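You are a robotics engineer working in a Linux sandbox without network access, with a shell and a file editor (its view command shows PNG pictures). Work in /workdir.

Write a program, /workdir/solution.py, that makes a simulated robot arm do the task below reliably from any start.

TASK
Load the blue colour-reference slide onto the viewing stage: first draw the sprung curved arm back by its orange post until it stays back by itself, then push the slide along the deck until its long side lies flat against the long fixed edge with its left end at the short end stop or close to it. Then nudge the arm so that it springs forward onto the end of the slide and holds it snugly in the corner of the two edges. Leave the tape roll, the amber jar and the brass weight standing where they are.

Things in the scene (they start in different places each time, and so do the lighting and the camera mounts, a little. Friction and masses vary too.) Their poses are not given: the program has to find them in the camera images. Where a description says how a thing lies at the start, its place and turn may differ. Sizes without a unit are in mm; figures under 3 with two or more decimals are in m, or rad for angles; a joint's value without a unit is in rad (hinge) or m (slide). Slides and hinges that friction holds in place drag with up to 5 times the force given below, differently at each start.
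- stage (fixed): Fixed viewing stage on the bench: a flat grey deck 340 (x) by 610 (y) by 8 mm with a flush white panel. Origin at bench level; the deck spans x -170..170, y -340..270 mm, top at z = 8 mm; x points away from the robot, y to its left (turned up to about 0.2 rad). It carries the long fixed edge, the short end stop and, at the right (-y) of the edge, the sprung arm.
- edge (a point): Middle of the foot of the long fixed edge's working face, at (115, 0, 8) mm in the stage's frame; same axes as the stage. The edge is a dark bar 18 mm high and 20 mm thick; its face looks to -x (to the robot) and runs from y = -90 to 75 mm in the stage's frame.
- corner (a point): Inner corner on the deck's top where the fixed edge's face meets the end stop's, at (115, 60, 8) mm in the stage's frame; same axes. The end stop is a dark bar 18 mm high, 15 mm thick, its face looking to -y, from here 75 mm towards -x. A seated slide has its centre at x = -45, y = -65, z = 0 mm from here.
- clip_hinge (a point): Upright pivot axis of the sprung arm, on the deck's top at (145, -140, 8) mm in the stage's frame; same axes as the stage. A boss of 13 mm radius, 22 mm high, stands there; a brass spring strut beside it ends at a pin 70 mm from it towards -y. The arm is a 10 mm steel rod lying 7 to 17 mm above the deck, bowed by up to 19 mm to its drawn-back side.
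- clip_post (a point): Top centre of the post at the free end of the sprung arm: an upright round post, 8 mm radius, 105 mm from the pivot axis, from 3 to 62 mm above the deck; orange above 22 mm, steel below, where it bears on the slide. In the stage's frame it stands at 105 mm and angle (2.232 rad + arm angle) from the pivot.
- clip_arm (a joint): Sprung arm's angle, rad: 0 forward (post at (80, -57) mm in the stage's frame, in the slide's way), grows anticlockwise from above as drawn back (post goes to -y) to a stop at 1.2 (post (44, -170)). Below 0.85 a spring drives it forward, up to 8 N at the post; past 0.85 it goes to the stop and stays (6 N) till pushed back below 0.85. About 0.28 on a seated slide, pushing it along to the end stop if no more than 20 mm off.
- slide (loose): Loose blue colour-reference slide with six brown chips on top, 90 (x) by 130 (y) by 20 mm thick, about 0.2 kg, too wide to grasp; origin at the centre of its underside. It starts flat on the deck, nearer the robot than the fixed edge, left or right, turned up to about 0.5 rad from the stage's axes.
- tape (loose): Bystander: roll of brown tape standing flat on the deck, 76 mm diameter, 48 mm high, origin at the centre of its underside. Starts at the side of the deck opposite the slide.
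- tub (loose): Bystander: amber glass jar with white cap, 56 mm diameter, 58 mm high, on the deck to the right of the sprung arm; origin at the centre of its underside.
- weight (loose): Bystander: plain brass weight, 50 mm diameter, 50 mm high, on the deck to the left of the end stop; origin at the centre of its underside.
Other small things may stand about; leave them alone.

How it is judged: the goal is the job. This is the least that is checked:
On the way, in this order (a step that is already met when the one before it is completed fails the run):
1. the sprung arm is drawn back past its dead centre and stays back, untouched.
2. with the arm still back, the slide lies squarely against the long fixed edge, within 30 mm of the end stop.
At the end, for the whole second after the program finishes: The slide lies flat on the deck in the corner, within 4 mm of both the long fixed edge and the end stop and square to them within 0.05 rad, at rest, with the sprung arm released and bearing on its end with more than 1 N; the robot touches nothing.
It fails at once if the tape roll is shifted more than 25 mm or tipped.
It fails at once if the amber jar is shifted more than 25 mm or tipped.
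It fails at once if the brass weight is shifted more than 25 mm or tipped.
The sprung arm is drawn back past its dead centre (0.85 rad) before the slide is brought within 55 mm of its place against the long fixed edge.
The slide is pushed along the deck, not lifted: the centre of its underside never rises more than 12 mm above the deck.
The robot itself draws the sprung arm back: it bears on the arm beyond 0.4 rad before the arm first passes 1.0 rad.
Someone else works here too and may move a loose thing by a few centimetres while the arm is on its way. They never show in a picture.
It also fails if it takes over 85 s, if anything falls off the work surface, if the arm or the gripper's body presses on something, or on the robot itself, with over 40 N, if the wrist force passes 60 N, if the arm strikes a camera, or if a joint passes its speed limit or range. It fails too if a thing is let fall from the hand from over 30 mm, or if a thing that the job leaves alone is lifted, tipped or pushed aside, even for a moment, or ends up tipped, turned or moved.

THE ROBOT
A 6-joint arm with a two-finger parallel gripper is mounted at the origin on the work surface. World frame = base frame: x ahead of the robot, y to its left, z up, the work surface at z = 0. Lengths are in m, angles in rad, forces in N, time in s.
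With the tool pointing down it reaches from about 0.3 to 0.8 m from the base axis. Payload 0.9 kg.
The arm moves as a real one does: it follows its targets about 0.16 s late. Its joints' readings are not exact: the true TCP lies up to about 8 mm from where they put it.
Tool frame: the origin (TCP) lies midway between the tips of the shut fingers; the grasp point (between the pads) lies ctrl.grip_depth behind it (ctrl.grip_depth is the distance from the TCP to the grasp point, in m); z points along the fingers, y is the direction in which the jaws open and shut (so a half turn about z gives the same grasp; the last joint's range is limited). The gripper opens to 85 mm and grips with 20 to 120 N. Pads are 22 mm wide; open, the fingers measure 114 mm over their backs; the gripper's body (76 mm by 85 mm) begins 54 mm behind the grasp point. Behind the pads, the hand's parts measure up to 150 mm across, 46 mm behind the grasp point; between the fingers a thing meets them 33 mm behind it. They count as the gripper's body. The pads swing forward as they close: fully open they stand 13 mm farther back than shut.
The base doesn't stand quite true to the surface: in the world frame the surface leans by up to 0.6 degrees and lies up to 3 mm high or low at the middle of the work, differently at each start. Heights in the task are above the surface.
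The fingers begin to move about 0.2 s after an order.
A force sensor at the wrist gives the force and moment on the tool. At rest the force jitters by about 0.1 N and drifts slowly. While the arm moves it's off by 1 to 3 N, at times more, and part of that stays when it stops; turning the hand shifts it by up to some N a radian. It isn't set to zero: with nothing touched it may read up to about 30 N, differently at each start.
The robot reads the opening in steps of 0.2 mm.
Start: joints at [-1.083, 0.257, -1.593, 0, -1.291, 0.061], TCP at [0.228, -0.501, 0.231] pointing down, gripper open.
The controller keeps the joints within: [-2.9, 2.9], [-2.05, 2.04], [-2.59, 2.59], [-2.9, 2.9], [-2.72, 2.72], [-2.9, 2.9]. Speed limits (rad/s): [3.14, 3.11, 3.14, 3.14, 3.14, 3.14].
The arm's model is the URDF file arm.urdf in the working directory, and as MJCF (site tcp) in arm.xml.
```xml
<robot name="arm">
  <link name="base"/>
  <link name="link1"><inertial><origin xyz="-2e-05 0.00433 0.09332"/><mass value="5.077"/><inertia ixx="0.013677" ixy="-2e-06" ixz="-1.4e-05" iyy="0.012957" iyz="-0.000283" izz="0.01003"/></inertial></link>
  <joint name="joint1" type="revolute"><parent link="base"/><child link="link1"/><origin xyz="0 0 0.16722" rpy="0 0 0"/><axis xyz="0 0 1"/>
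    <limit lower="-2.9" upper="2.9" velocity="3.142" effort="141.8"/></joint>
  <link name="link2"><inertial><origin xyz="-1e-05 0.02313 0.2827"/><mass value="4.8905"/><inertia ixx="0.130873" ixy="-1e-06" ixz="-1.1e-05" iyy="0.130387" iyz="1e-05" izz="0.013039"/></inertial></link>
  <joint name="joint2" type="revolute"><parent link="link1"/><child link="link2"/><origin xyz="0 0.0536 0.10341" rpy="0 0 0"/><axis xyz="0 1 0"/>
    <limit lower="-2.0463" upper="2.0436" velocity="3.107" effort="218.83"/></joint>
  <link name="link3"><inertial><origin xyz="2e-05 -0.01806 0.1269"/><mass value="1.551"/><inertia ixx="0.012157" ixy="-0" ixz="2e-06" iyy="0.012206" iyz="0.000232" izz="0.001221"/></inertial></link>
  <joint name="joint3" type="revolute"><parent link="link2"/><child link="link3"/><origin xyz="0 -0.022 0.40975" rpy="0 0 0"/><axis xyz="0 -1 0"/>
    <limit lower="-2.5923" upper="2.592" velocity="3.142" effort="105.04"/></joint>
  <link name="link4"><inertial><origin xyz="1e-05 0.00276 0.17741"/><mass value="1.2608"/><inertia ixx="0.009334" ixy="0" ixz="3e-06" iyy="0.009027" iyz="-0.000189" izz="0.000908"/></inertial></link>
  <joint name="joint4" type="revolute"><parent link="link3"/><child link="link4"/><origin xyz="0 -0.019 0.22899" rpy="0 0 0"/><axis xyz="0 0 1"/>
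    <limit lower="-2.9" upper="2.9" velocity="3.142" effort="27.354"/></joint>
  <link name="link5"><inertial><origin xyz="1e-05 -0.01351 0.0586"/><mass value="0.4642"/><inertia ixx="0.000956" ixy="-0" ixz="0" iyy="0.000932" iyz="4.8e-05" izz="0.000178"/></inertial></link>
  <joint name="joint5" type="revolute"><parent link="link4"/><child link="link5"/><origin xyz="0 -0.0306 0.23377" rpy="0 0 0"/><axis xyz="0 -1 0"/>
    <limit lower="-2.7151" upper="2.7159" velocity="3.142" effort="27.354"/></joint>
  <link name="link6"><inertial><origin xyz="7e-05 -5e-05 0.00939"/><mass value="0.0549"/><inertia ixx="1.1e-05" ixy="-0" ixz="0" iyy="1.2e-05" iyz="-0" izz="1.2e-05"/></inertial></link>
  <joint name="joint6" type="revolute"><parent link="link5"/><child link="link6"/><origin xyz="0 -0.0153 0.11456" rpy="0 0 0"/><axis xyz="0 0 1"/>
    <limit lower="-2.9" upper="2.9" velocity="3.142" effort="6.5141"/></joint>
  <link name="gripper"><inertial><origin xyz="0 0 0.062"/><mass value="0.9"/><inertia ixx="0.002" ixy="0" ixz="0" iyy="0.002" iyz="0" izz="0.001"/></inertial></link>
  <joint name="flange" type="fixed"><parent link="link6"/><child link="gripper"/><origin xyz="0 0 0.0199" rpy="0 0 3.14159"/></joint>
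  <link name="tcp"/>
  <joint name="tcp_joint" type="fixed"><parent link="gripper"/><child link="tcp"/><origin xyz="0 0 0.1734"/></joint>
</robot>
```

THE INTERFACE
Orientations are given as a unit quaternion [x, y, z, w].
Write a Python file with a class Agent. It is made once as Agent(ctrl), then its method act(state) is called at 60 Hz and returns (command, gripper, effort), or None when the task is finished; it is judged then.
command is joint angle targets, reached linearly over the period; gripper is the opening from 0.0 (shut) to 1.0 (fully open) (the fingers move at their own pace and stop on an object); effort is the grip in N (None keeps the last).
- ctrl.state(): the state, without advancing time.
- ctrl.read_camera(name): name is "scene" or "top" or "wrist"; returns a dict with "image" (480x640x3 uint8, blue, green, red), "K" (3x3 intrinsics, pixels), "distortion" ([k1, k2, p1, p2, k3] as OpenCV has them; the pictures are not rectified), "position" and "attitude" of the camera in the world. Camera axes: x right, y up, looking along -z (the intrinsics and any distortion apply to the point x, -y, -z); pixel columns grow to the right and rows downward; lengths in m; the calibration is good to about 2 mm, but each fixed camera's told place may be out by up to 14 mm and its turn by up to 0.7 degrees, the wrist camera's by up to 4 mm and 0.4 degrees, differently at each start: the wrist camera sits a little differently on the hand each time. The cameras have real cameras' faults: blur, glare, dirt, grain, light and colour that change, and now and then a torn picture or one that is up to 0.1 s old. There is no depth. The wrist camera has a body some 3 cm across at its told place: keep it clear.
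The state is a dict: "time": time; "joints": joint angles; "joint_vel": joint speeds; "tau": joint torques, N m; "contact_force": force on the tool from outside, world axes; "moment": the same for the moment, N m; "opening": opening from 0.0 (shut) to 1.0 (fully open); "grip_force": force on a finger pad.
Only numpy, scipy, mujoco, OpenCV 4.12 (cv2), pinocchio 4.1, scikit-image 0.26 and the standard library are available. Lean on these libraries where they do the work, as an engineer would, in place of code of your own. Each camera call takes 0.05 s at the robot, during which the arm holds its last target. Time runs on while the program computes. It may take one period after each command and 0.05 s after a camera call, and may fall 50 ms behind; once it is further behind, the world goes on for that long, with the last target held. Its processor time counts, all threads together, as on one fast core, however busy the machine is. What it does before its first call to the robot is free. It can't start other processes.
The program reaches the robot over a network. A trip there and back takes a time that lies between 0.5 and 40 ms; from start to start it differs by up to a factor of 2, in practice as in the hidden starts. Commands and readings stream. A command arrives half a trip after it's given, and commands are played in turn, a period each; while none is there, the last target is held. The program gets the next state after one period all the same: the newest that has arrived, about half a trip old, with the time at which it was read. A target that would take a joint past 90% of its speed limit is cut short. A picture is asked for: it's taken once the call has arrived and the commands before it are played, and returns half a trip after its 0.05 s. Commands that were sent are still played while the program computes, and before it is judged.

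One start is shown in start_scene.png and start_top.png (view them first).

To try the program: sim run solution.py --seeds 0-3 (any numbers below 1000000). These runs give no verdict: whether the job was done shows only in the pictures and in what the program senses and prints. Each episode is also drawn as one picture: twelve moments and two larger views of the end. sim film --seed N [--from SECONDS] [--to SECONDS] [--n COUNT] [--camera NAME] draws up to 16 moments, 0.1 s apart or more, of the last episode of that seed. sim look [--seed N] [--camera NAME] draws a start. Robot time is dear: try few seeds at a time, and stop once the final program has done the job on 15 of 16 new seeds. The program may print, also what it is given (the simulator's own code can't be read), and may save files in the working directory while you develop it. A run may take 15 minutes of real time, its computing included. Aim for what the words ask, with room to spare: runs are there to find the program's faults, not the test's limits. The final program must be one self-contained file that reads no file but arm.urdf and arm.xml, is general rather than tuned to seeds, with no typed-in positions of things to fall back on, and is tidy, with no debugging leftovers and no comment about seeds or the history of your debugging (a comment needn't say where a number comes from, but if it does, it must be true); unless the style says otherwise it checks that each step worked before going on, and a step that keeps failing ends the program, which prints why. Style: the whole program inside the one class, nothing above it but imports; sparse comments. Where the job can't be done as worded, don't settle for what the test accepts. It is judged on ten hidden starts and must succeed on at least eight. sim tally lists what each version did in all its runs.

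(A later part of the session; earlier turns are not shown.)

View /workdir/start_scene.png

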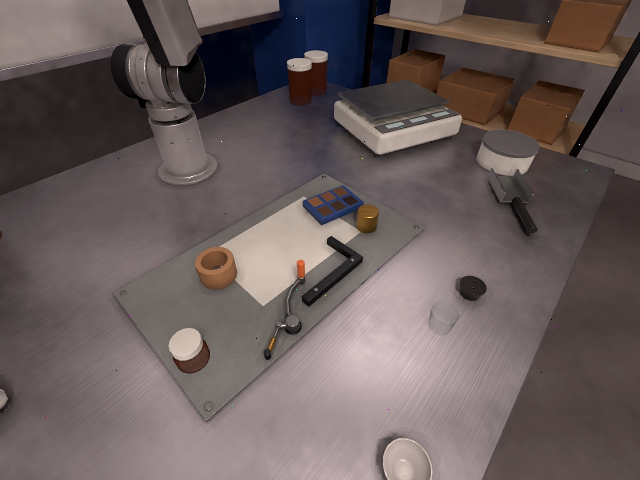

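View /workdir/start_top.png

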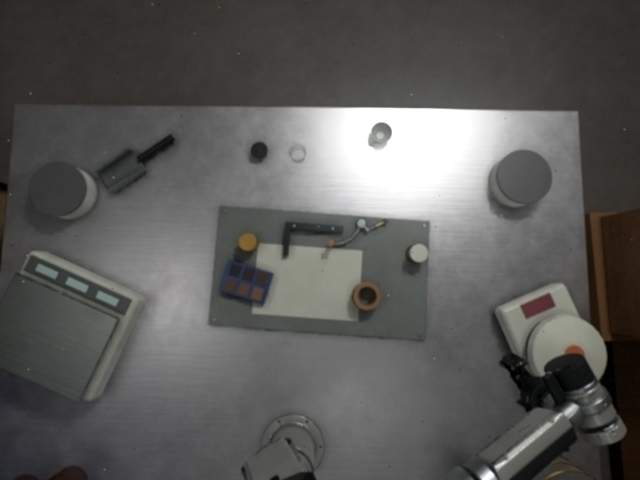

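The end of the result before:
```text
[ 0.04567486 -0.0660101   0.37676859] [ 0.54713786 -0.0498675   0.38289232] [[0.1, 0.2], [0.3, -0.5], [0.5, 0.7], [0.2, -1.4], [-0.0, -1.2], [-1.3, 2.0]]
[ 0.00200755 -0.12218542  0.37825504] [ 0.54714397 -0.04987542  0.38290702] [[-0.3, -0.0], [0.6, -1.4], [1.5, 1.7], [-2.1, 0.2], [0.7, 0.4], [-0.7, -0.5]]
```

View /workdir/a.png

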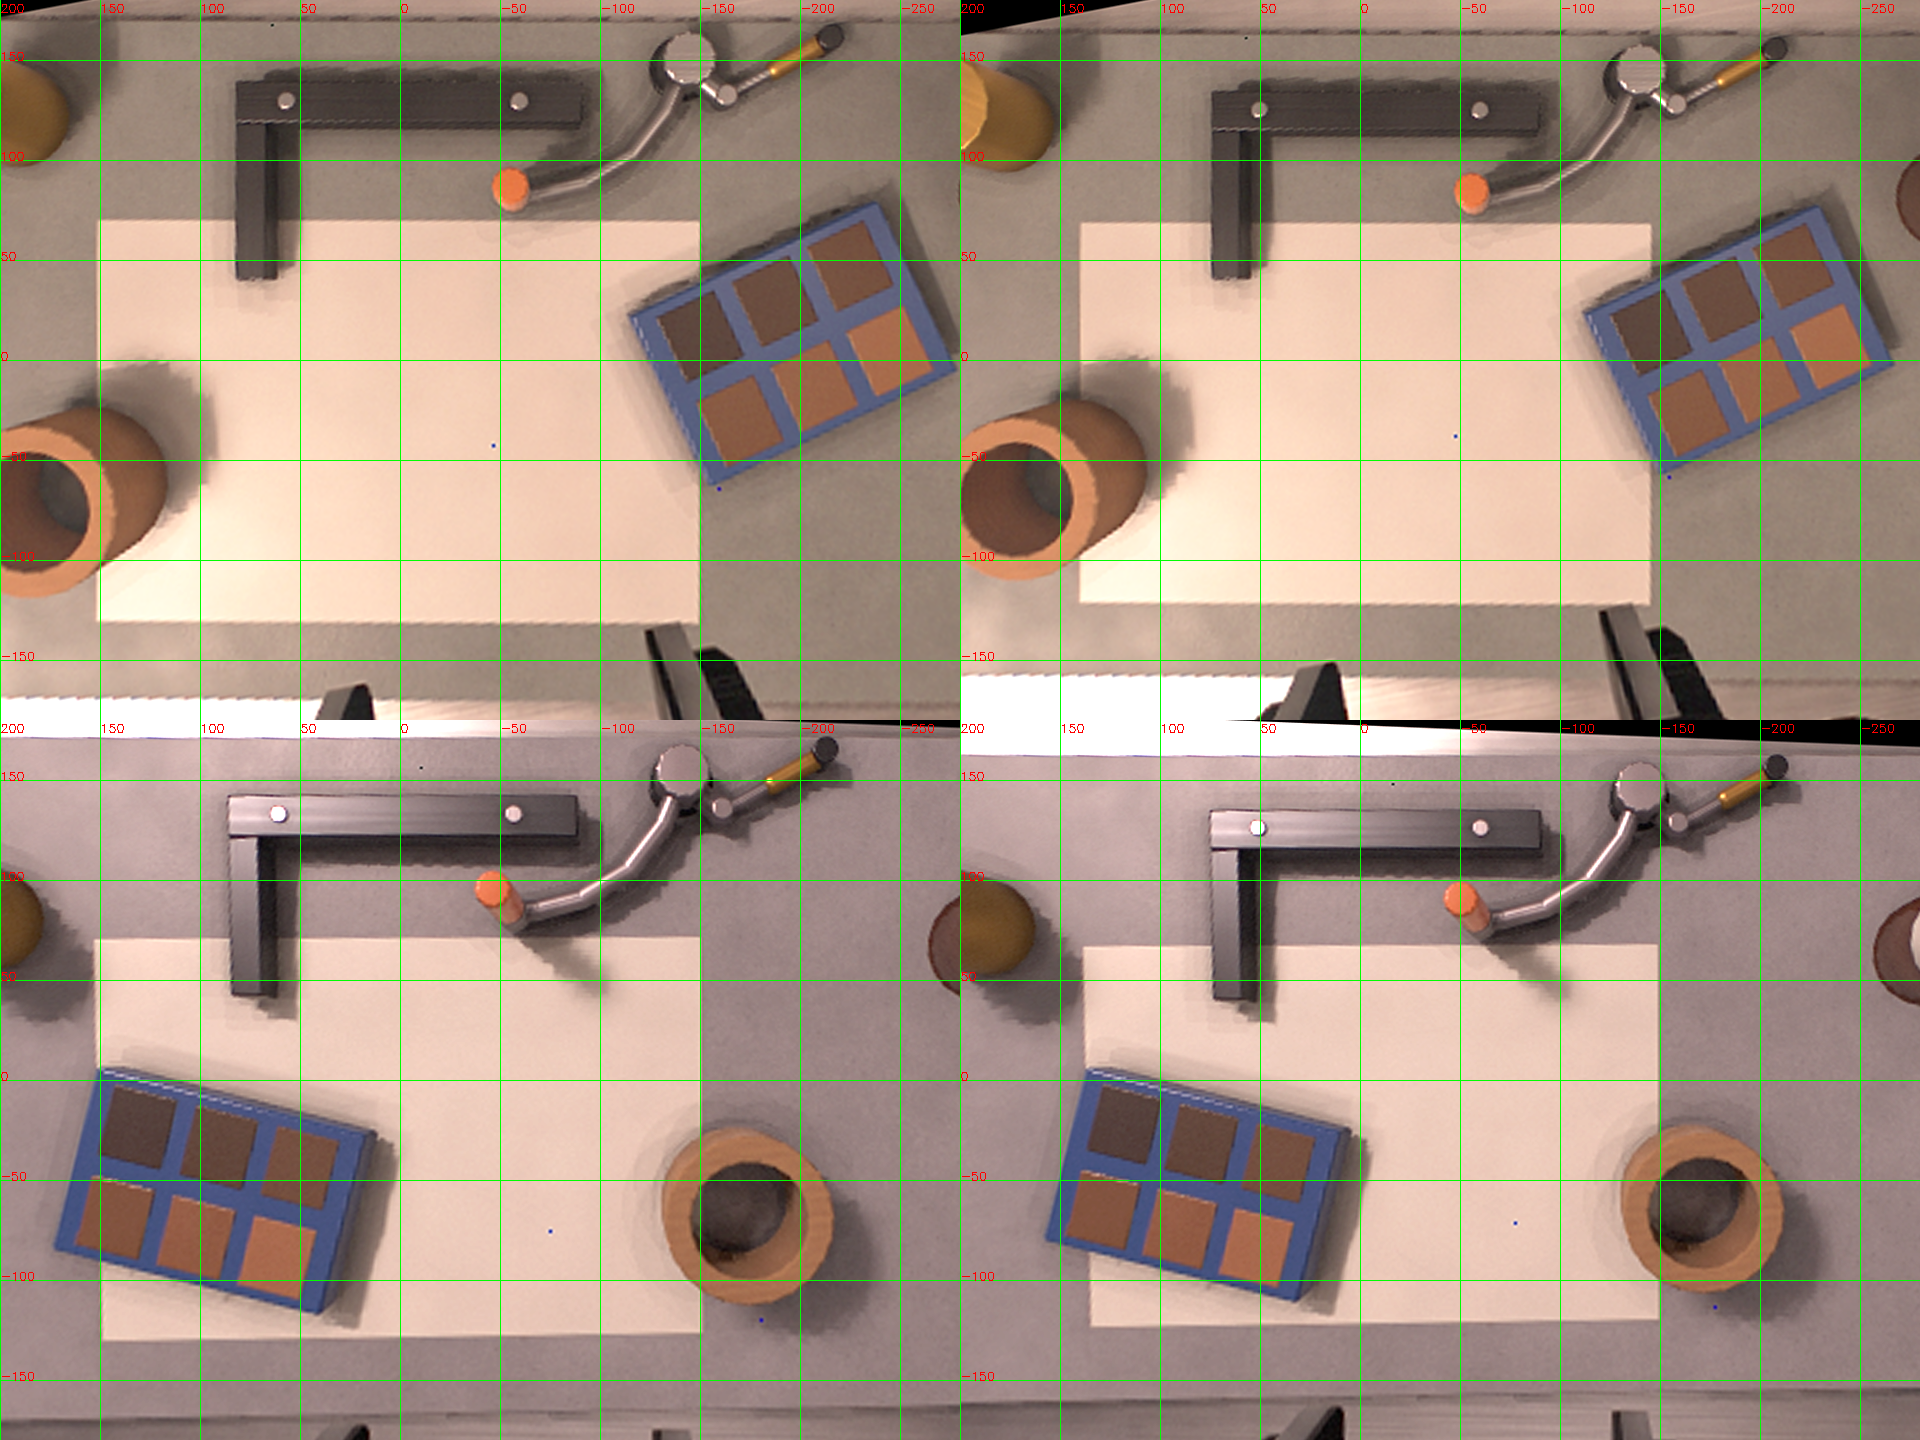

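```bash
cd /workdir; cat > solution.py <<'E'
import itertools

import cv2
import mujoco
import numpy as np
from scipy.ndimage import map_coordinates
from scipy.optimize import least_squares
from scipy.spatial.transform import Rotation


class Agent:
    """Loads the slide. Poses are in the stage's frame, with z measured from the deck's top."""

    DECK = (-0.170, 0.170, -0.340, 0.270)
    PANEL = (-0.130, 0.070, -0.150, 0.150)
    EDGE = (0.115, 0.135, -0.090, 0.075)
    STOP = (0.040, 0.135, 0.060, 0.075)
    HINGE = np.array([0.145, -0.140])
    ARM_LENGTH, ARM_ZERO, ARM_SEATED, ARM_BACK = 0.105, 2.232, 0.28, 1.2
    HALF = np.array([0.045, 0.065])
    SLIDE_TOP = 0.0205
    CHIPS = [(x - 0.0165, x + 0.0165, y - 0.0155, y + 0.0155)
             for x in (-0.021, 0.021) for y in (-0.040, 0.0, 0.040)]
    SEAT = np.array([0.070, -0.005, 0.0])
    GATE = np.array([-0.018, -0.018, 0.0])  # lined up, just short of the end stop's tip

    # A grip is a direction of push in the slide's frame and an opening of the fingers.
    GRIPS = np.array([(d * np.pi / 2, opening) for opening in (0.7, 0.4) for d in (0, 1, -1, 2)])
    PAD = 0.011
    PUSH_Z, POST_Z, TRAVEL_Z = 0.008, 0.038, 0.088
    OVERVIEW = (-0.025, -0.010, 0.285, 0.0)
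    DT, TIME_LIMIT = 1 / 60, 82.0

    def __init__(self, ctrl):
        self.ctrl = ctrl
        self.model = mujoco.MjModel.from_xml_path("arm.xml")
        self.data = mujoco.MjData(self.model)
        cv2.setNumThreads(1)
        self.stage_edges = np.vstack([
            self.outline(self.PANEL, 0.0, 0.006, sign=-1, weight=1.0),
            self.outline(self.DECK, 0.0, 0.014, sign=0, weight=0.4),
            self.outline(self.EDGE, 0.018, 0.008, sign=0, weight=0.4),
            self.outline(self.STOP, 0.018, 0.008, sign=0, weight=0.4)])
        self.chip_edges = np.vstack([self.outline(chip, self.SLIDE_TOP, 0.007, sign=1, weight=1.0)
                                     for chip in self.CHIPS])
        self.lane, self.lane_cost = self.make_lane()
        self.state = self.q = self.hand = None
        self.stage = self.surveyed = self.slide = self.arm = self.bystanders = None
        self.opening = 1.0
        self.steps = self.job()

    def act(self, state):
        self.state = state
        try:
            if state["time"] > self.TIME_LIMIT:
                raise RuntimeError("out of time")
            next(self.steps)
        except StopIteration:
            return None
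        except RuntimeError as error:
            print(f"Stopped: {error}")
            return None
        return self.q.copy(), self.opening, 40.0

    # The job

    def job(self):
        self.q = np.array(self.state["joints"], float)
        position, axes = self.forward(self.q)
        self.hand = np.r_[position, np.arctan2(axes[1, 0], axes[0, 0])]
        yield from self.find_stage()
        tries = {self.draw_arm_back: 3, self.push_slide: 7, self.release_arm: 3}
        while True:
            yield from self.survey()
            off = np.abs(self.slide - self.SEAT)
            if np.all(off < (0.003, 0.003, 0.035)) and abs(self.arm - self.ARM_SEATED) < 0.08:
                print("Done: the sprung arm holds the slide in the corner")
                return
            if self.arm < self.ARM_BACK - 0.15:
                step = self.push_slide if self.slide_blocks_arm() else self.draw_arm_back
            else:
                step = self.release_arm if np.all(off < (0.003, 0.014, 0.035)) else self.push_slide
            name = step.__name__.replace("_", " ")
            if tries[step] == 0:
                raise RuntimeError(f"the step '{name}' keeps failing")
            tries[step] -= 1
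            print(f"  next: {name}")
            yield from step()

    def find_stage(self):
        self.opening = 0.7
        for name in ("top", "scene", "top", "scene"):
            self.stage = self.search_stage(self.ctrl.read_camera(name))
            yield from self.move(self.OVERVIEW)
            yield from self.wait(0.35)
            camera = self.ctrl.read_camera("wrist")
            self.stage, support = self.fit_stage(camera, self.search_stage(camera))
            if support > 0.5:
                self.surveyed = self.stage
                return
        raise RuntimeError("the stage was not found")

    def survey(self):
        yield from self.move(self.OVERVIEW)
        camera = yield from self.look(tries=10, min_support=0.4)
        if camera is None:
            raise RuntimeError("the slide and the stage cannot be made out")
        self.surveyed = self.stage
        self.bystanders = self.find_bystanders(camera)
        angles = [self.find_arm(camera)]
        angles += [self.find_arm(self.ctrl.read_camera("wrist")) for _ in range(2)]
        if np.all(np.isnan(angles)):
            raise RuntimeError("the orange post was not found")
        self.arm = np.nanmedian(angles)
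        x, y, turn = (self.slide - self.SEAT) * (1000, 1000, 1)
        print(f"{self.state['time']:.1f} s: slide ({x:.1f}, {y:.1f}) mm and {turn:.3f} rad "
              f"from its seat, arm at {self.arm:.2f} rad")

    def look(self, tries=4, min_support=0.0):
        """Updates the stage and the slide once two pictures agree, and returns the last."""
        yield from self.wait(0.35)
        seen = []
        for _ in range(tries):
            camera = self.ctrl.read_camera("wrist")
            stage, support = self.fit_stage(camera, self.surveyed)
            slide = self.find_slide(camera, stage) if support >= min_support else None
            yield
            if slide is None:
                continue
            if any(np.all(np.abs(slide - other) < (0.0015, 0.0015, 0.02)) for other in seen):
                self.stage, self.slide = stage, slide
                return camera
            seen.append(slide)
        return None

    def draw_arm_back(self):
        self.opening = 0.5
        yield from self.lower_to_post(self.arm)
        self.opening = 0.33
        arc = [self.post_pose(a, self.POST_Z) for a in np.linspace(self.arm, 1.1, 25)]
        yield from self.move(arc, speed=0.06, guard=25.0)
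        self.opening = 0.6
        yield from self.wait(0.7)
        yield from self.rise()

    def release_arm(self):
        self.opening = 0.0
        behind = self.ARM_BACK + 0.3
        yield from self.lower_to_post(behind)
        arc = [self.post_pose(a, self.POST_Z, lead=0.15) for a in np.linspace(behind, 0.8, 25)]
        yield from self.move(arc, speed=0.045, guard=25.0)
        yield from self.wait(0.4)
        yield from self.rise()

    def lower_to_post(self, angle):
        for _ in range(3):
            yield from self.move(self.post_pose(angle, self.TRAVEL_Z))
            yield from self.wait(0.35)
            stage, support = self.fit_stage(self.ctrl.read_camera("wrist"), self.surveyed)
            if support > 0.4:
                self.stage = stage
            yield from self.move(self.post_pose(angle, 0.072), speed=0.08)
            if not (yield from self.move(self.post_pose(angle, self.POST_Z), speed=0.035, guard=7.0)):
                return
            yield from self.rise()
        raise RuntimeError("the fingers keep meeting something on their way down to the post")

    def push_slide(self):
        """Sets the fingers down at one side of the slide and pushes for as long as that side serves."""
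        grip, goal = self.plan()
        self.opening = self.GRIPS[grip, 1]
        above = self.push_pose(self.slide, grip, gap=0.012)
        bearing = np.arctan2(*self.to_world(above)[1::-1])
        flip = 0.0
        if abs(self.wrap(self.to_world(above)[3] - bearing)) > 2.2:
            flip = np.pi  # the last joint cannot turn the camera towards the slide
        flip += self.wrap(above[3] + flip) - (above[3] + flip)

        def pose(slide, gap=0.0, z=None):
            return self.push_pose(slide, grip, gap, z) + (0, 0, 0, flip)

        expected = self.slide
        yield from self.move(pose(expected, 0.012, self.TRAVEL_Z))
        yield from self.look()
        if self.has_moved(expected):
            return
        yield from self.move(pose(self.slide, 0.012, 0.030), speed=0.08, guard=7.0)
        blocked = yield from self.move(pose(self.slide, 0.012), speed=0.025, guard=6.0)
        if not blocked:
            yield from self.look()
        if blocked or self.has_moved(expected):
            yield from self.rise()
            return

        for _ in range(6):
            path = self.sweep(self.slide, self.twist(self.slide, goal), 20)
            if goal is self.SEAT:
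                short = self.SEAT - (0.007, 0.003, 0)
                if self.slide[0] < short[0]:
                    path = np.linspace(self.slide, short, 20)
                    blocked = yield from self.move([pose(p) for p in path], speed=0.05, guard=12.0)
                if not blocked:
                    yield from self.move(pose(short, -0.015), speed=0.010, guard=7.0)
                break
            if (yield from self.move([pose(p) for p in path], speed=0.06, guard=12.0)):
                break
            if (yield from self.look()) is None or self.has_moved(goal, 2.0):
                break
            following, goal = self.plan(grip)
            if following != grip:
                break
        heading = self.hand[3] - flip
        yield from self.follow([self.hand - (0.008 * np.cos(heading), 0.008 * np.sin(heading), 0, 0)], 0.05)
        yield from self.rise()

    def has_moved(self, expected, scale=1.0):
        return np.any(np.abs(self.slide - expected) > scale * np.array([0.006, 0.006, 0.06]))

    def post_pose(self, angle, z, lead=0.0):
        return np.r_[self.post(angle), z, self.ARM_ZERO + angle - lead - np.pi]

    def push_pose(self, slide, grip, gap=0.0, z=None):
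        x, y, yaw = self.pusher(slide, grip, gap)
        tips_back = 0.013 * self.GRIPS[grip, 1] ** 2.5
        return np.array([x, y, (self.PUSH_Z if z is None else z) - tips_back, yaw])

    # Planning the pushes

    def plan(self, held=-1):
        """Returns the grip and the slide's goal for the first push of the cheapest route."""
        if self.lined_up(self.slide):
            return 0, self.SEAT
        discs = self.obstacles()
        poses, grips, costs = self.slide[None], np.array([held]), np.zeros(1)
        firsts, best, best_cost = None, None, np.inf
        for depth in range(3):
            node, grip, goal, cost = self.best_finish(poses, grips, costs, discs)
            if cost < best_cost:
                best, best_cost = (np.r_[grip, goal] if firsts is None else firsts[node]), cost
            if depth == 2 or (depth == 1 and best is not None):
                break
            node, grips, poses, costs = self.expand(poses, grips, costs, discs)
            firsts = np.c_[grips, poses] if firsts is None else firsts[node]
        if best is None:
            raise RuntimeError("there is no clear way to push the slide")
        return int(best[0]), best[1:]

    def lined_up(self, slide):
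        to_edge, to_stop, turn = self.SEAT - slide
        least = 0.005 + 0.045 * abs(turn) if to_edge > 0.065 else -0.003
        most = 0.010 + 0.15 * to_edge
        return to_edge < 0.100 and abs(turn) < 0.21 and least < to_stop < most

    def make_lane(self):
        """Poses from which pushing on the near side seats the slide, and what that costs."""
        lane = np.array(list(itertools.product(
            np.arange(-0.110, 0.071, 0.012), self.GATE[1] + np.arange(-2, 3) * 0.007, np.arange(-2, 3) * 0.1)))
        cost = 0.2 + self.effort(self.twist(lane, self.GATE), np.zeros(len(lane), int))
        ready = np.array([self.lined_up(p + (0, 0.003, 0)) and self.lined_up(p - (0, 0.003, 0)) for p in lane])
        cost[ready] = 0.2 + 3 * np.abs(lane[ready, 2])
        return lane[np.isfinite(cost)], cost[np.isfinite(cost)]

    def best_finish(self, poses, grips, costs, discs):
        """The cheapest single push from one of the poses to the gate or into the lane."""
        goals, rest = np.vstack([self.GATE, self.lane]), np.r_[0.0, self.lane_cost]
        node, target, narrow = np.indices((len(poses), len(goals), 2)).reshape(3, -1)
        twist = self.twist(poses[node], goals[target])
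        grip = np.argmax(twist[:, :2] @ self.unit(self.GRIPS[:4, 0]).T, axis=1) + 4 * narrow
        cost = costs[node] + self.effort(twist, grip) + (grip != grips[node]) + rest[target] + (grip != 0)
        order = np.argsort(cost)[:np.isfinite(cost).sum()]
        order = np.r_[order[:600], order[600::1 + len(order) // 1500]]
        if len(order) == 0:
            return None, None, None, np.inf
        total = cost[order] + self.risk(poses[node[order]], twist[order], grip[order], discs)
        k = order[np.argmin(total)]
        return node[k], grip[k], goals[target[k]], total.min()

    def expand(self, poses, grips, costs, discs):
        """Where one more short push can take the slide."""
        moves = np.array(list(itertools.product(
            range(len(self.GRIPS)), (0.02, 0.04, 0.065, 0.095), (-0.2, 0.0, 0.2), (-4.0, -2.0, 0.0, 2.0, 4.0))))
        grip, (length, slip, bend) = moves[:, 0].astype(int), moves[:, 1:].T
        twist = np.c_[self.unit(self.GRIPS[grip, 0] + slip), bend] * length[:, None]
        effort = self.effort(twist, grip)
        node, move = (a.ravel() for a in np.meshgrid(np.argsort(costs)[:60], np.flatnonzero(np.isfinite(effort))))
        grip, twist = grip[move], twist[move]
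        cost = costs[node] + effort[move] + (grip != grips[node]) + 0.2 + self.risk(poses[node], twist, grip, discs)
        ends = self.sweep(poses[node], twist, 2)[-1]
        order = np.argsort(cost)[:np.isfinite(cost).sum()]
        cells = np.c_[np.round(ends / (0.008, 0.008, 0.08)), grip][order]
        keep = order[np.sort(np.unique(cells, axis=0, return_index=True)[1])[:1200]]
        return node[keep], grip[keep], ends[keep], cost[keep]

    def effort(self, twist, grip):
        """Cost of a push; infinite if the slide would slip on the fingers or pivot about one."""
        direction, opening = self.GRIPS[grip].T
        ahead, aside = self.rotate(twist[:, :2], -direction).T
        ahead = np.maximum(ahead, 1e-6)
        slip = aside / ahead
        pressure_centre = self.depth(direction) * slip + 0.07 ** 2 * twist[:, 2] / ahead
        strain = np.maximum(np.abs(slip) / 0.32, np.abs(pressure_centre) / (0.0425 * opening - 0.005))
        return np.where((strain < 1) & (ahead > 0.004), 0.7 * strain ** 2 + 2 * ahead + 0.7 - opening, np.inf)

    def risk(self, starts, twist, grip, discs):
        """Cost of passing close to things; infinite if the slide or the hand would touch them."""
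        path = self.sweep(starts, twist, 12)
        room = self.clearance(path, self.HALF, discs)
        hands = np.concatenate([self.pusher(path[:1], grip, 0.012), self.pusher(path, grip)])
        span = 0.0425 * self.GRIPS[grip, 1:]
        fingers = self.clearance(hands, (self.PAD + 0.002, span + 0.015), discs).min(0)
        knuckles = self.clearance(hands, (0.020, span + 0.032), discs[discs[:, 3] > 0.03]).min(0)
        hand_room = np.minimum(fingers, knuckles)
        reach = np.linalg.norm(hands[..., :2] @ self.stage[:2, :2].T + self.stage[:2, 3], axis=-1)
        allowed = (room.min(0) > np.minimum(room[0] - 0.001, 0.004)) & (hand_room > 0.004)
        allowed &= (reach.min(0) > 0.27) & (path[..., 0].min(0) > np.minimum(starts[:, 0] - 0.005, -0.125))
        allowed &= np.abs(path[-1, :, 2]) < 1.2
        if self.arm < self.ARM_BACK - 0.15:
            allowed &= path[..., 0].max(0) < np.maximum(starts[:, 0] + 0.0005, 0.0)
        tight = np.maximum(1 - np.array([room[2:].min(0) / 0.016, hand_room / 0.020]), 0)
        return np.where(allowed, 3 * (tight ** 2).sum(0) + 20 * np.maximum(0.31 - reach.min(0), 0), np.inf)

    def obstacles(self):
        """Everything on the deck but the slide, as discs: x, y, radius, height."""
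        edge = np.linspace((0.125, -0.082, 0.010, 0.018), (0.125, 0.065, 0.010, 0.018), 6)
        stop = np.linspace((0.046, 0.0675, 0.008, 0.018), (0.100, 0.0675, 0.008, 0.018), 3)
        strut = np.linspace((*self.HINGE, 0.020, 0.022), (0.155, -0.210, 0.010, 0.022), 3)
        return np.vstack([edge, stop, strut, self.arm_discs(self.arm), self.bystanders])

    def arm_discs(self, angle):
        along = np.array([[0.25], [0.5], [0.75], [1.0]])
        bow = 0.019 * np.sin(np.pi * along) * self.unit(self.ARM_ZERO + angle + np.pi / 2)
        centres = self.HINGE + along * (self.post(angle) - self.HINGE) + bow
        return np.c_[centres, (0.006, 0.006, 0.006, 0.008), (0.017, 0.017, 0.017, 0.062)]

    def slide_blocks_arm(self):
        angles = np.linspace(min(self.arm + 0.2, self.ARM_BACK), self.ARM_BACK, 15)
        return self.clearance(self.slide, self.HALF, np.vstack([self.arm_discs(a) for a in angles])) < 0.003

    # Plane geometry

    @staticmethod
    def wrap(angle):
        return (angle + np.pi) % (2 * np.pi) - np.pi

    @staticmethod
    def unit(angle):
        return np.stack([np.cos(angle), np.sin(angle)], -1)

    @staticmethod
    def rotate(xy, angle):
        c, s = np.cos(angle), np.sin(angle)
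        return np.stack([c * xy[..., 0] - s * xy[..., 1], s * xy[..., 0] + c * xy[..., 1]], -1)

    @staticmethod
    def transform(shift, rotvec):
        matrix = np.eye(4)
        matrix[:3, :3], matrix[:3, 3] = Rotation.from_rotvec(rotvec).as_matrix(), shift
        return matrix

    def post(self, angle):
        return self.HINGE + self.ARM_LENGTH * self.unit(self.ARM_ZERO + angle)

    def depth(self, direction):
        return np.abs(self.unit(direction)) @ self.HALF

    def pusher(self, slide, grip, gap=0.0):
        direction = self.GRIPS[grip, 0]
        yaw = slide[..., 2] + direction
        back = np.asarray(self.depth(direction) + self.PAD + gap)[..., None]
        return np.concatenate([slide[..., :2] - back * self.unit(yaw), yaw[..., None]], -1)

    def twist(self, start, end):
        """The steady motion, in the slide's own frame, that leads from one pose to another."""
        change = end - start
        turn = change[..., 2:]
        chord = self.rotate(change[..., :2], -start[..., 2] - turn[..., 0] / 2)
        return np.concatenate([chord / np.sinc(turn / (2 * np.pi)), turn], -1)

    def sweep(self, start, twist, count):
        part = np.linspace(0 * twist, twist, count)
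        turn = part[..., 2:]
        chord = self.rotate(part[..., :2] * np.sinc(turn / (2 * np.pi)), start[..., 2] + turn[..., 0] / 2)
        return start + np.concatenate([chord, turn], -1)

    def clearance(self, poses, half, discs):
        local = np.abs(self.rotate(discs[:, :2] - poses[..., None, :2], -poses[..., None, 2]))
        outside = np.hypot(np.maximum(local[..., 0] - half[0], 0), np.maximum(local[..., 1] - half[1], 0))
        return (outside - discs[:, 2]).min(-1)

    # Vision

    @staticmethod
    def outline(box, z, spacing, sign, weight):
        """Points round a rectangle: place, outward normal, sign of the outward gradient, weight."""
        x0, x1, y0, y1 = box
        corners = np.array([(x0, y0, z), (x1, y0, z), (x1, y1, z), (x0, y1, z)])
        rows = []
        for a, b in zip(corners, np.roll(corners, -1, 0)):
            length = np.linalg.norm(b - a)
            count = int(length / spacing)
            normal = np.cross(b - a, (0, 0, 1)) / length
            rows += [np.r_[a + (b - a) * (i + 0.5) / count, normal, sign, weight] for i in range(count)]
        return np.array(rows)

    @staticmethod
    def project(camera, frame, points):
        axes = Rotation.from_quat(camera["attitude"]).as_matrix() * (1, -1, -1)
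        local = points @ (frame[:3, :3].T @ axes) + (frame[:3, 3] - camera["position"]) @ axes
        xy = local[..., :2] / np.maximum(local[..., 2:], 1e-3)
        k1, k2, _, _, k3 = camera["distortion"]
        r2 = xy[..., :1] ** 2 + xy[..., 1:] ** 2
        matrix = np.asarray(camera["K"])
        return xy * (1 + r2 * (k1 + r2 * (k2 + r2 * k3))) * matrix.diagonal()[:2] + matrix[:2, 2]

    @staticmethod
    def in_view(pixels):
        """Inside the wrist picture and clear of the gripper."""
        u, v = pixels[..., 0], pixels[..., 1]
        return (u > 4) & (u < 635) & (v > 4) & (v < np.where((u > 160) & (u < 420), 274, 315))

    @staticmethod
    def log_image(camera):
        return np.log(cv2.GaussianBlur(cv2.medianBlur(camera["image"], 3).astype(np.float32), (0, 0), 0.9) + 6)

    def rectify(self, camera, image, frame, box, z, step):
        """The picture laid onto a level plane, and the plane's points."""
        x, y = np.meshgrid(np.arange(box[0], box[1], step), np.arange(box[2], box[3], step), indexing="ij")
        points = np.dstack([x, y, np.full_like(x, z)])
        pixels = self.project(camera, frame, points).astype(np.float32)
        return cv2.remap(image, pixels, None, cv2.INTER_LINEAR, borderMode=cv2.BORDER_REPLICATE), points, pixels

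    def search_stage(self, camera):
        """Rough pose of the stage: where the outlines of the panel and the deck match best."""
        grey, step, best = self.log_image(camera).mean(2), 0.004, (-np.inf, None)
        cells = np.round((self.stage_edges[:, :2] - self.DECK[::2]) / step).astype(int)
        for yaw in np.arange(-0.33, 0.34, 0.03):
            frame = self.transform((0, 0, 0.008), (0, 0, yaw))
            plane, points, _ = self.rectify(camera, grey, frame, (0.12, 0.88, -0.66, 0.60), 0.0, step)
            slopes = np.tanh(np.array(np.gradient(cv2.GaussianBlur(plane, (0, 0), 1.0))) / 0.04)
            ridges = np.abs(slopes) - np.abs(slopes[::-1])
            rows, columns = np.array(plane.shape) - cells.max(0)
            score = np.zeros((rows, columns), np.float32)
            for (i, j), (nx, ny, _, sign, _) in zip(cells, self.stage_edges[:, 3:].tolist()):
                window = (int(abs(ny) > 0.5), slice(i, i + rows), slice(j, j + columns))
                score += sign * (nx + ny) * slopes[window] if sign else 0.7 * ridges[window]
            if score.max() > best[0]:
                origin = points[np.unravel_index(score.argmax(), score.shape)] - (*self.DECK[::2], 0)
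                best = score.max(), frame @ self.transform(origin, (0, 0, 0))
        return best[1]

    def fit_edges(self, camera, image, edges, place, spread, reaches):
        """Fits place(parameters) to the picture's edges; returns them and the share of edges that agree."""
        slopes = [cv2.Sobel(image, cv2.CV_32F, *order, scale=1 / 8) for order in ((1, 0), (0, 1))]
        found = np.zeros(len(spread))
        scale = camera["K"][0][0] / camera["position"][2]
        for reach in reaches:
            frame = place(found)
            shown = edges[self.in_view(self.project(camera, frame, edges[:, :3]))]
            if len(shown) < 30:
                return found, 0.0
            points, normals, sign, weight = shown[:, :3], shown[:, 3:6], shown[:, 6:7], shown[:, 7]
            pixels = self.project(camera, frame, points)
            along = self.project(camera, frame, points + 0.001 * np.cross((0, 0, 1), normals)) - pixels
            across = self.rotate(along / np.linalg.norm(along, axis=1, keepdims=True), np.pi / 2)
            offsets = np.linspace(-1, 1, 41) * max(reach * scale, 2.5)
            probes = pixels[:, None] + offsets[:, None] * across[:, None]
            slope = sum(map_coordinates(g, (probes[..., 1], probes[..., 0]), order=1) * across[:, k:k + 1]
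                        for k, g in enumerate(slopes))
            slope = np.where(sign == 0, np.abs(slope), sign * slope)
            targets = probes[np.arange(len(shown)), slope.argmax(1)]
            trust = np.clip(slope.max(1) / 0.03, 0, 1) ** 2

            def misfit(values):
                return ((self.project(camera, place(values), points) - targets) * across).sum(1)

            found = least_squares(lambda v: np.r_[misfit(v) * trust * weight, np.repeat(v / spread, 16) / 2],
                                  found, loss="cauchy", f_scale=offsets[-1] / 5, x_scale=spread, max_nfev=8).x
        return found, np.average((np.abs(misfit(found)) < 0.0015 * scale + 0.5) & (trust > 0.2), weights=weight)

    def fit_stage(self, camera, guess):
        def place(values):
            return guess @ self.transform(values[:3], values[3:])

        spread = np.array([0.005, 0.005, 0.004, 0.008, 0.008, 0.015])
        found, support = self.fit_edges(camera, self.log_image(camera).mean(2), self.stage_edges, place, spread,
                                        (0.012, 0.005, 0.002))
        return place(found), support

    def find_slide(self, camera, stage):
        logs, step = self.log_image(camera), 0.003
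        blue = logs[..., 0] - logs[..., 2]
        plane, points, pixels = self.rectify(camera, blue, stage, (-0.26, 0.18, -0.39, 0.35), self.SLIDE_TOP, step)
        shown = self.in_view(pixels)
        plane = np.clip(plane - np.median(plane[shown]), -0.4, 0.6) * shown
        grid = (np.indices((53, 53)).transpose(1, 2, 0) - 26) * step
        best = (-np.inf, None)
        for turn in np.arange(-1.5, 1.55, 0.1):
            x, y = self.rotate(grid, -turn).transpose(2, 0, 1)
            chips = sum((x > x0) & (x < x1) & (y > y0) & (y < y1) for x0, x1, y0, y1 in self.CHIPS)
            pattern = ((np.abs(x) < self.HALF[0]) & (np.abs(y) < self.HALF[1])) - 1.6 * chips
            score = cv2.matchTemplate(plane, pattern.astype(np.float32), cv2.TM_CCORR)
            if score.max() > best[0]:
                i, j = np.unravel_index(score.argmax(), score.shape)
                best = score.max(), np.r_[points[i + 26, j + 26, :2], turn]

        def place(values):
            x, y, turn = best[1] + values
            return stage @ self.transform((x, y, 0), (0, 0, turn))

        found, support = self.fit_edges(camera, blue, self.chip_edges, place, np.array([0.02, 0.02, 0.3]),
                                        (0.006, 0.0025))
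        return best[1] + found if support > 0.6 else None

    def find_arm(self, camera):
        logs = self.log_image(camera)
        orange = 2 * logs[..., 2] - logs[..., 1] - logs[..., 0]
        angles = np.arange(-0.25, 1.45, 0.01)
        ring = 0.006 * self.unit(np.linspace(0, 2 * np.pi, 12, endpoint=False))
        body = np.array([(*xy, z) for xy in ring for z in (0.028, 0.045, 0.062)])
        pixels = self.project(camera, self.stage, np.c_[self.post(angles), 0 * angles][:, None] + body)
        score = map_coordinates(orange, (pixels[..., 1], pixels[..., 0]), order=1)
        score = np.clip(score - np.median(score), 0, 1).mean(1)
        if score.max() < 0.3:
            return np.nan
        near = np.abs(angles - angles[score.argmax()]) < 0.12
        return np.average(angles, weights=near * np.maximum(score - 0.7 * score.max(), 0))

    def find_bystanders(self, camera):
        """The tape, the jar and the weight as discs, each found by the rim of its top."""
        logs, step, discs = self.log_image(camera), 0.002, []
        for radius, height, span in ((0.038, 0.048, (-0.36, 0.30)), (0.028, 0.058, (-0.38, -0.16)),
                                     (0.025, 0.050, (0.07, 0.31))):
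            plane, points, pixels = self.rectify(camera, logs, self.stage, (-0.20, 0.21, *span), height, step)
            grey = plane.mean(2, keepdims=True)
            gx, gy = np.gradient(grey + 3 * (plane - grey), axis=(0, 1))
            xx, yy, xy = (gx * gx).sum(2), (gy * gy).sum(2), (gx * gy).sum(2)
            gain = self.in_view(pixels) / (xx + yy + 0.006)
            x, y = (np.indices((45, 45)) - 22) * step
            rim, bearing = np.exp(-((np.hypot(x, y) - radius) / step) ** 2), np.arctan2(y, x)
            score = (cv2.filter2D((xx - yy) * gain, -1, rim * np.cos(2 * bearing), borderType=cv2.BORDER_CONSTANT)
                     + cv2.filter2D(2 * xy * gain, -1, rim * np.sin(2 * bearing), borderType=cv2.BORDER_CONSTANT))
            for disc in discs:
                score[np.linalg.norm(points[..., :2] - disc[:2], axis=-1) < disc[2] + 0.015] = 0
            discs.append((*points[np.unravel_index(score.argmax(), score.shape)][:2], radius + 0.002, height))
        return np.array(discs)

    # Motion

    def forward(self, q):
        self.data.qpos[:] = q
        mujoco.mj_kinematics(self.model, self.data)
        mujoco.mj_comPos(self.model, self.data)
        site = self.data.site("tcp")
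        return site.xpos.copy(), site.xmat.reshape(3, 3).copy()

    def command(self, hand):
        """Aims the tool straight down at a world x, y, z and yaw."""
        c, s = np.cos(hand[3]), np.sin(hand[3])
        wanted = np.array([(c, s, 0), (s, -c, 0), (0, 0, -1)])
        q, jacobian = self.q.copy(), np.zeros((6, 6))
        for _ in range(3):
            position, axes = self.forward(q)
            mujoco.mj_jacSite(self.model, self.data, jacobian[:3], jacobian[3:], self.model.site("tcp").id)
            q += np.linalg.solve(jacobian, np.r_[hand[:3] - position, Rotation.from_matrix(wanted @ axes.T).as_rotvec()])
        if np.any(np.abs(q) > self.model.jnt_range[:, 1] - 0.02):
            raise RuntimeError("the hand cannot reach the place it needs")
        self.q, self.hand = q, hand

    def to_world(self, pose):
        position = self.stage[:3, :3] @ pose[:3] + self.stage[:3, 3]
        return np.r_[position, pose[3] + np.arctan2(self.stage[1, 0], self.stage[0, 0])]

    def move(self, poses, speed=0.35, guard=None):
        return (yield from self.follow([self.to_world(pose) for pose in np.atleast_2d(poses)], speed, guard))

    def rise(self):
        yield from self.follow([np.r_[self.hand[:2], self.stage[2, 3] + self.TRAVEL_Z, self.hand[3]]], 0.2)

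    def follow(self, poses, speed, guard=None):
        """Runs through world poses; stops and returns True if the force changes by more than the guard."""
        path = np.vstack([self.hand, *poses])
        legs = np.diff(path, axis=0)
        times = np.r_[0, np.cumsum(np.maximum(np.linalg.norm(legs[:, :3], axis=1) / speed, np.abs(legs[:, 3]) / 1.5))]
        pace = np.convolve(np.ones(int(times[-1] / self.DT) + 1), np.hanning(28 if speed > 0.1 else 14))
        rest, trail = np.array(self.state["contact_force"]), [self.hand]
        for time in np.cumsum(pace) / pace.sum() * times[-1]:
            self.command(np.array([np.interp(time, times, column) for column in path.T]))
            trail.append(self.hand)
            yield
            if guard and np.linalg.norm(self.state["contact_force"] - rest) > guard:
                # The arm lags its targets: take back those it has not reached.
                for hand in trail[:-14:-3]:
                    self.command(hand)
                    yield
                return True
        return False

    def wait(self, seconds):
        for _ in range(round(seconds / self.DT)):
            yield
E
cat > off.py <<'E'
from util import *
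import time
from solution import Agent
A=Agent(None)
def draw(c,st,sl=None,by=None,arm=None):
    im=cv2.convertScaleAbs(c['image'],alpha=110/c['image'][:280].mean())
    def dots(F,P,col):
        for u in A.project(c,F,P):
            if abs(u).max()<2000: cv2.circle(im,tuple(np.round(u).astype(int).tolist()),1,col,-1)
    dots(st,A.stage_edges[:,:3],(0,255,0))
    if sl is not None: dots(st@A.transform((*sl[:2],0),(0,0,sl[2])),A.chip_edges[:,:3],(0,255,255))
    L=[] if by is None else list(by)
    if arm is not None and np.isfinite(arm): L+=list(A.arm_discs(arm))
    for b in L: dots(st,np.c_[b[:2]+b[2]*A.unit(np.arange(0,6.28,.3)),np.full(21,b[3])],(255,0,255))
    return im
if __name__=='__main__':
  D=[pickle.load(open(f,'rb')) for f in sorted(glob.glob('d/q*.pkl'),key=os.path.getmtime)]
  out=[]
  for d in D:
    t=time.time(); print([A.search_stage(c)[[0,1,1],[3,3,0]].round(3) for c in d[:3]],time.time()-t)
    s0=A.search_stage(d[2])
    for k,c in enumerate(d[2:6]):
        t=time.time(); st,sup=A.fit_stage(c,s0); t1=time.time(); sl=A.find_slide(c,st); t2=time.time(); A.stage=st
        by=arm=None
        if k==0: s0=st; by=A.find_bystanders(c); arm=A.find_arm(c); t3=time.time(); A.slide,A.bystanders,A.arm=sl,by,arm; print(arm,A.slide_blocks_arm(),A.plan(),t3-t2,time.time()-t3)
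        print(' ',(st[:3,3]*1e3).round(1),R.from_matrix(st[:3,:3]).as_rotvec().round(3),round(sup,2),None if sl is None else (sl*1e3).round(1),round(t1-t,3),round(t2-t1,3))
        if k<3: out.append(draw(c,st,sl,by,arm))
  cv2.imwrite('a.png',grid(out,3))
E
OMP_NUM_THREADS=1 python off.py
```

View /workdir/a.png

```text
[array([0.585, 0.013, 0.179]), array([ 0.598, -0.013,  0.179]), array([ 0.585, -0.011,  0.179])] 0.6819474697113037
-0.004819594726514357 False (2, array([-0.05 , -0.018,  0.   ])) 0.05346369743347168 0.10298514366149902
  [586.5 -11.2   3.9] [-0.005  0.008  0.181] 0.88 [-47.5  67.6  -2.2] 0.043 0.046
  [587.4  -8.3   4.5] [-0.004  0.01   0.186] 0.93 None 0.023 0.029
  [585.4 -12.4   4.1] [-0.005  0.014  0.185] 0.94 [-47.2  67.   -5.8] 0.023 0.03
  [595.8 -10.9   5.9] [-0.005  0.008  0.185] 0.96 [-48.  107.4   2.6] 0.022 0.034
[array([ 0.529,  0.035, -0.208]), array([ 0.502,  0.043, -0.179]), array([ 0.515,  0.028, -0.179])] 0.5510010719299316
-0.006641647434788278 True (3, array([-0.07746168, -0.2213329 ,  0.24871931])) 0.04340767860412598 0.07349133491516113
  [510.6  25.1   9.5] [-0.005  0.002 -0.19 ] 0.76 [  11.8 -189.4  438.7] 0.027 0.035
  [510.8  26.8   9.2] [ 0.005  0.001 -0.188] 0.86 [  11.  -190.   443.2] 0.029 0.032
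  [512.4  23.1  10.8] [-0.004  0.005 -0.187] 0.86 None 0.025 0.03
  [516.   28.4  11.5] [-0.005  0.002 -0.188] 0.88 None 0.02 0.032
[array([ 0.596,  0.026, -0.179]), array([ 0.581,  0.03 , -0.149]), array([ 0.574,  0.017, -0.179])] 0.5396928787231445
-0.007919489938971956 False (1, array([-0.038, -0.018,  0.   ])) 0.05390214920043945 0.09214091300964355
  [575.9  19.5   2.7] [-0.009  0.003 -0.164] 0.89 [ -47.3  -60.6 -161.2] 0.035 0.042
  [576.2  22.    2.1] [-0.004  0.003 -0.163] 0.98 [ -48.3  -59.3 -136.1] 0.031 0.035
  [578.2  19.9   2.9] [-0.006  0.006 -0.16 ] 0.97 [ -47.3  -61.  -155.8] 0.024 0.034
  [581.1  25.6   4. ] [-0.009  0.004 -0.163] 0.8 None 0.02 0.019
[array([0.537, 0.056, 0.03 ]), array([0.544, 0.057, 0.06 ]), array([0.537, 0.056, 0.03 ])] 0.5791349411010742
-0.014408303084830036 False (2, array([-0.074, -0.011, -0.1  ])) 0.03770875930786133 0.07437896728515625
  [533.9  62.9   2.7] [-0.001  0.002  0.036] 0.85 [ -52.3   85.7 -259.5] 0.027 0.027
  [534.1  65.4   2.1] [0.002 0.002 0.038] 0.87 [ -51.9   85.8 -265.2] 0.025 0.027
  [533.9  64.1   3.2] [-0.     0.005  0.036] 0.97 [ -51.8   85.6 -261.5] 0.02 0.027
  [537.6  63.1   6. ] [-0.004  0.001  0.039] 0.87 [ -53.2   86.4 -258.3] 0.022 0.028
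```

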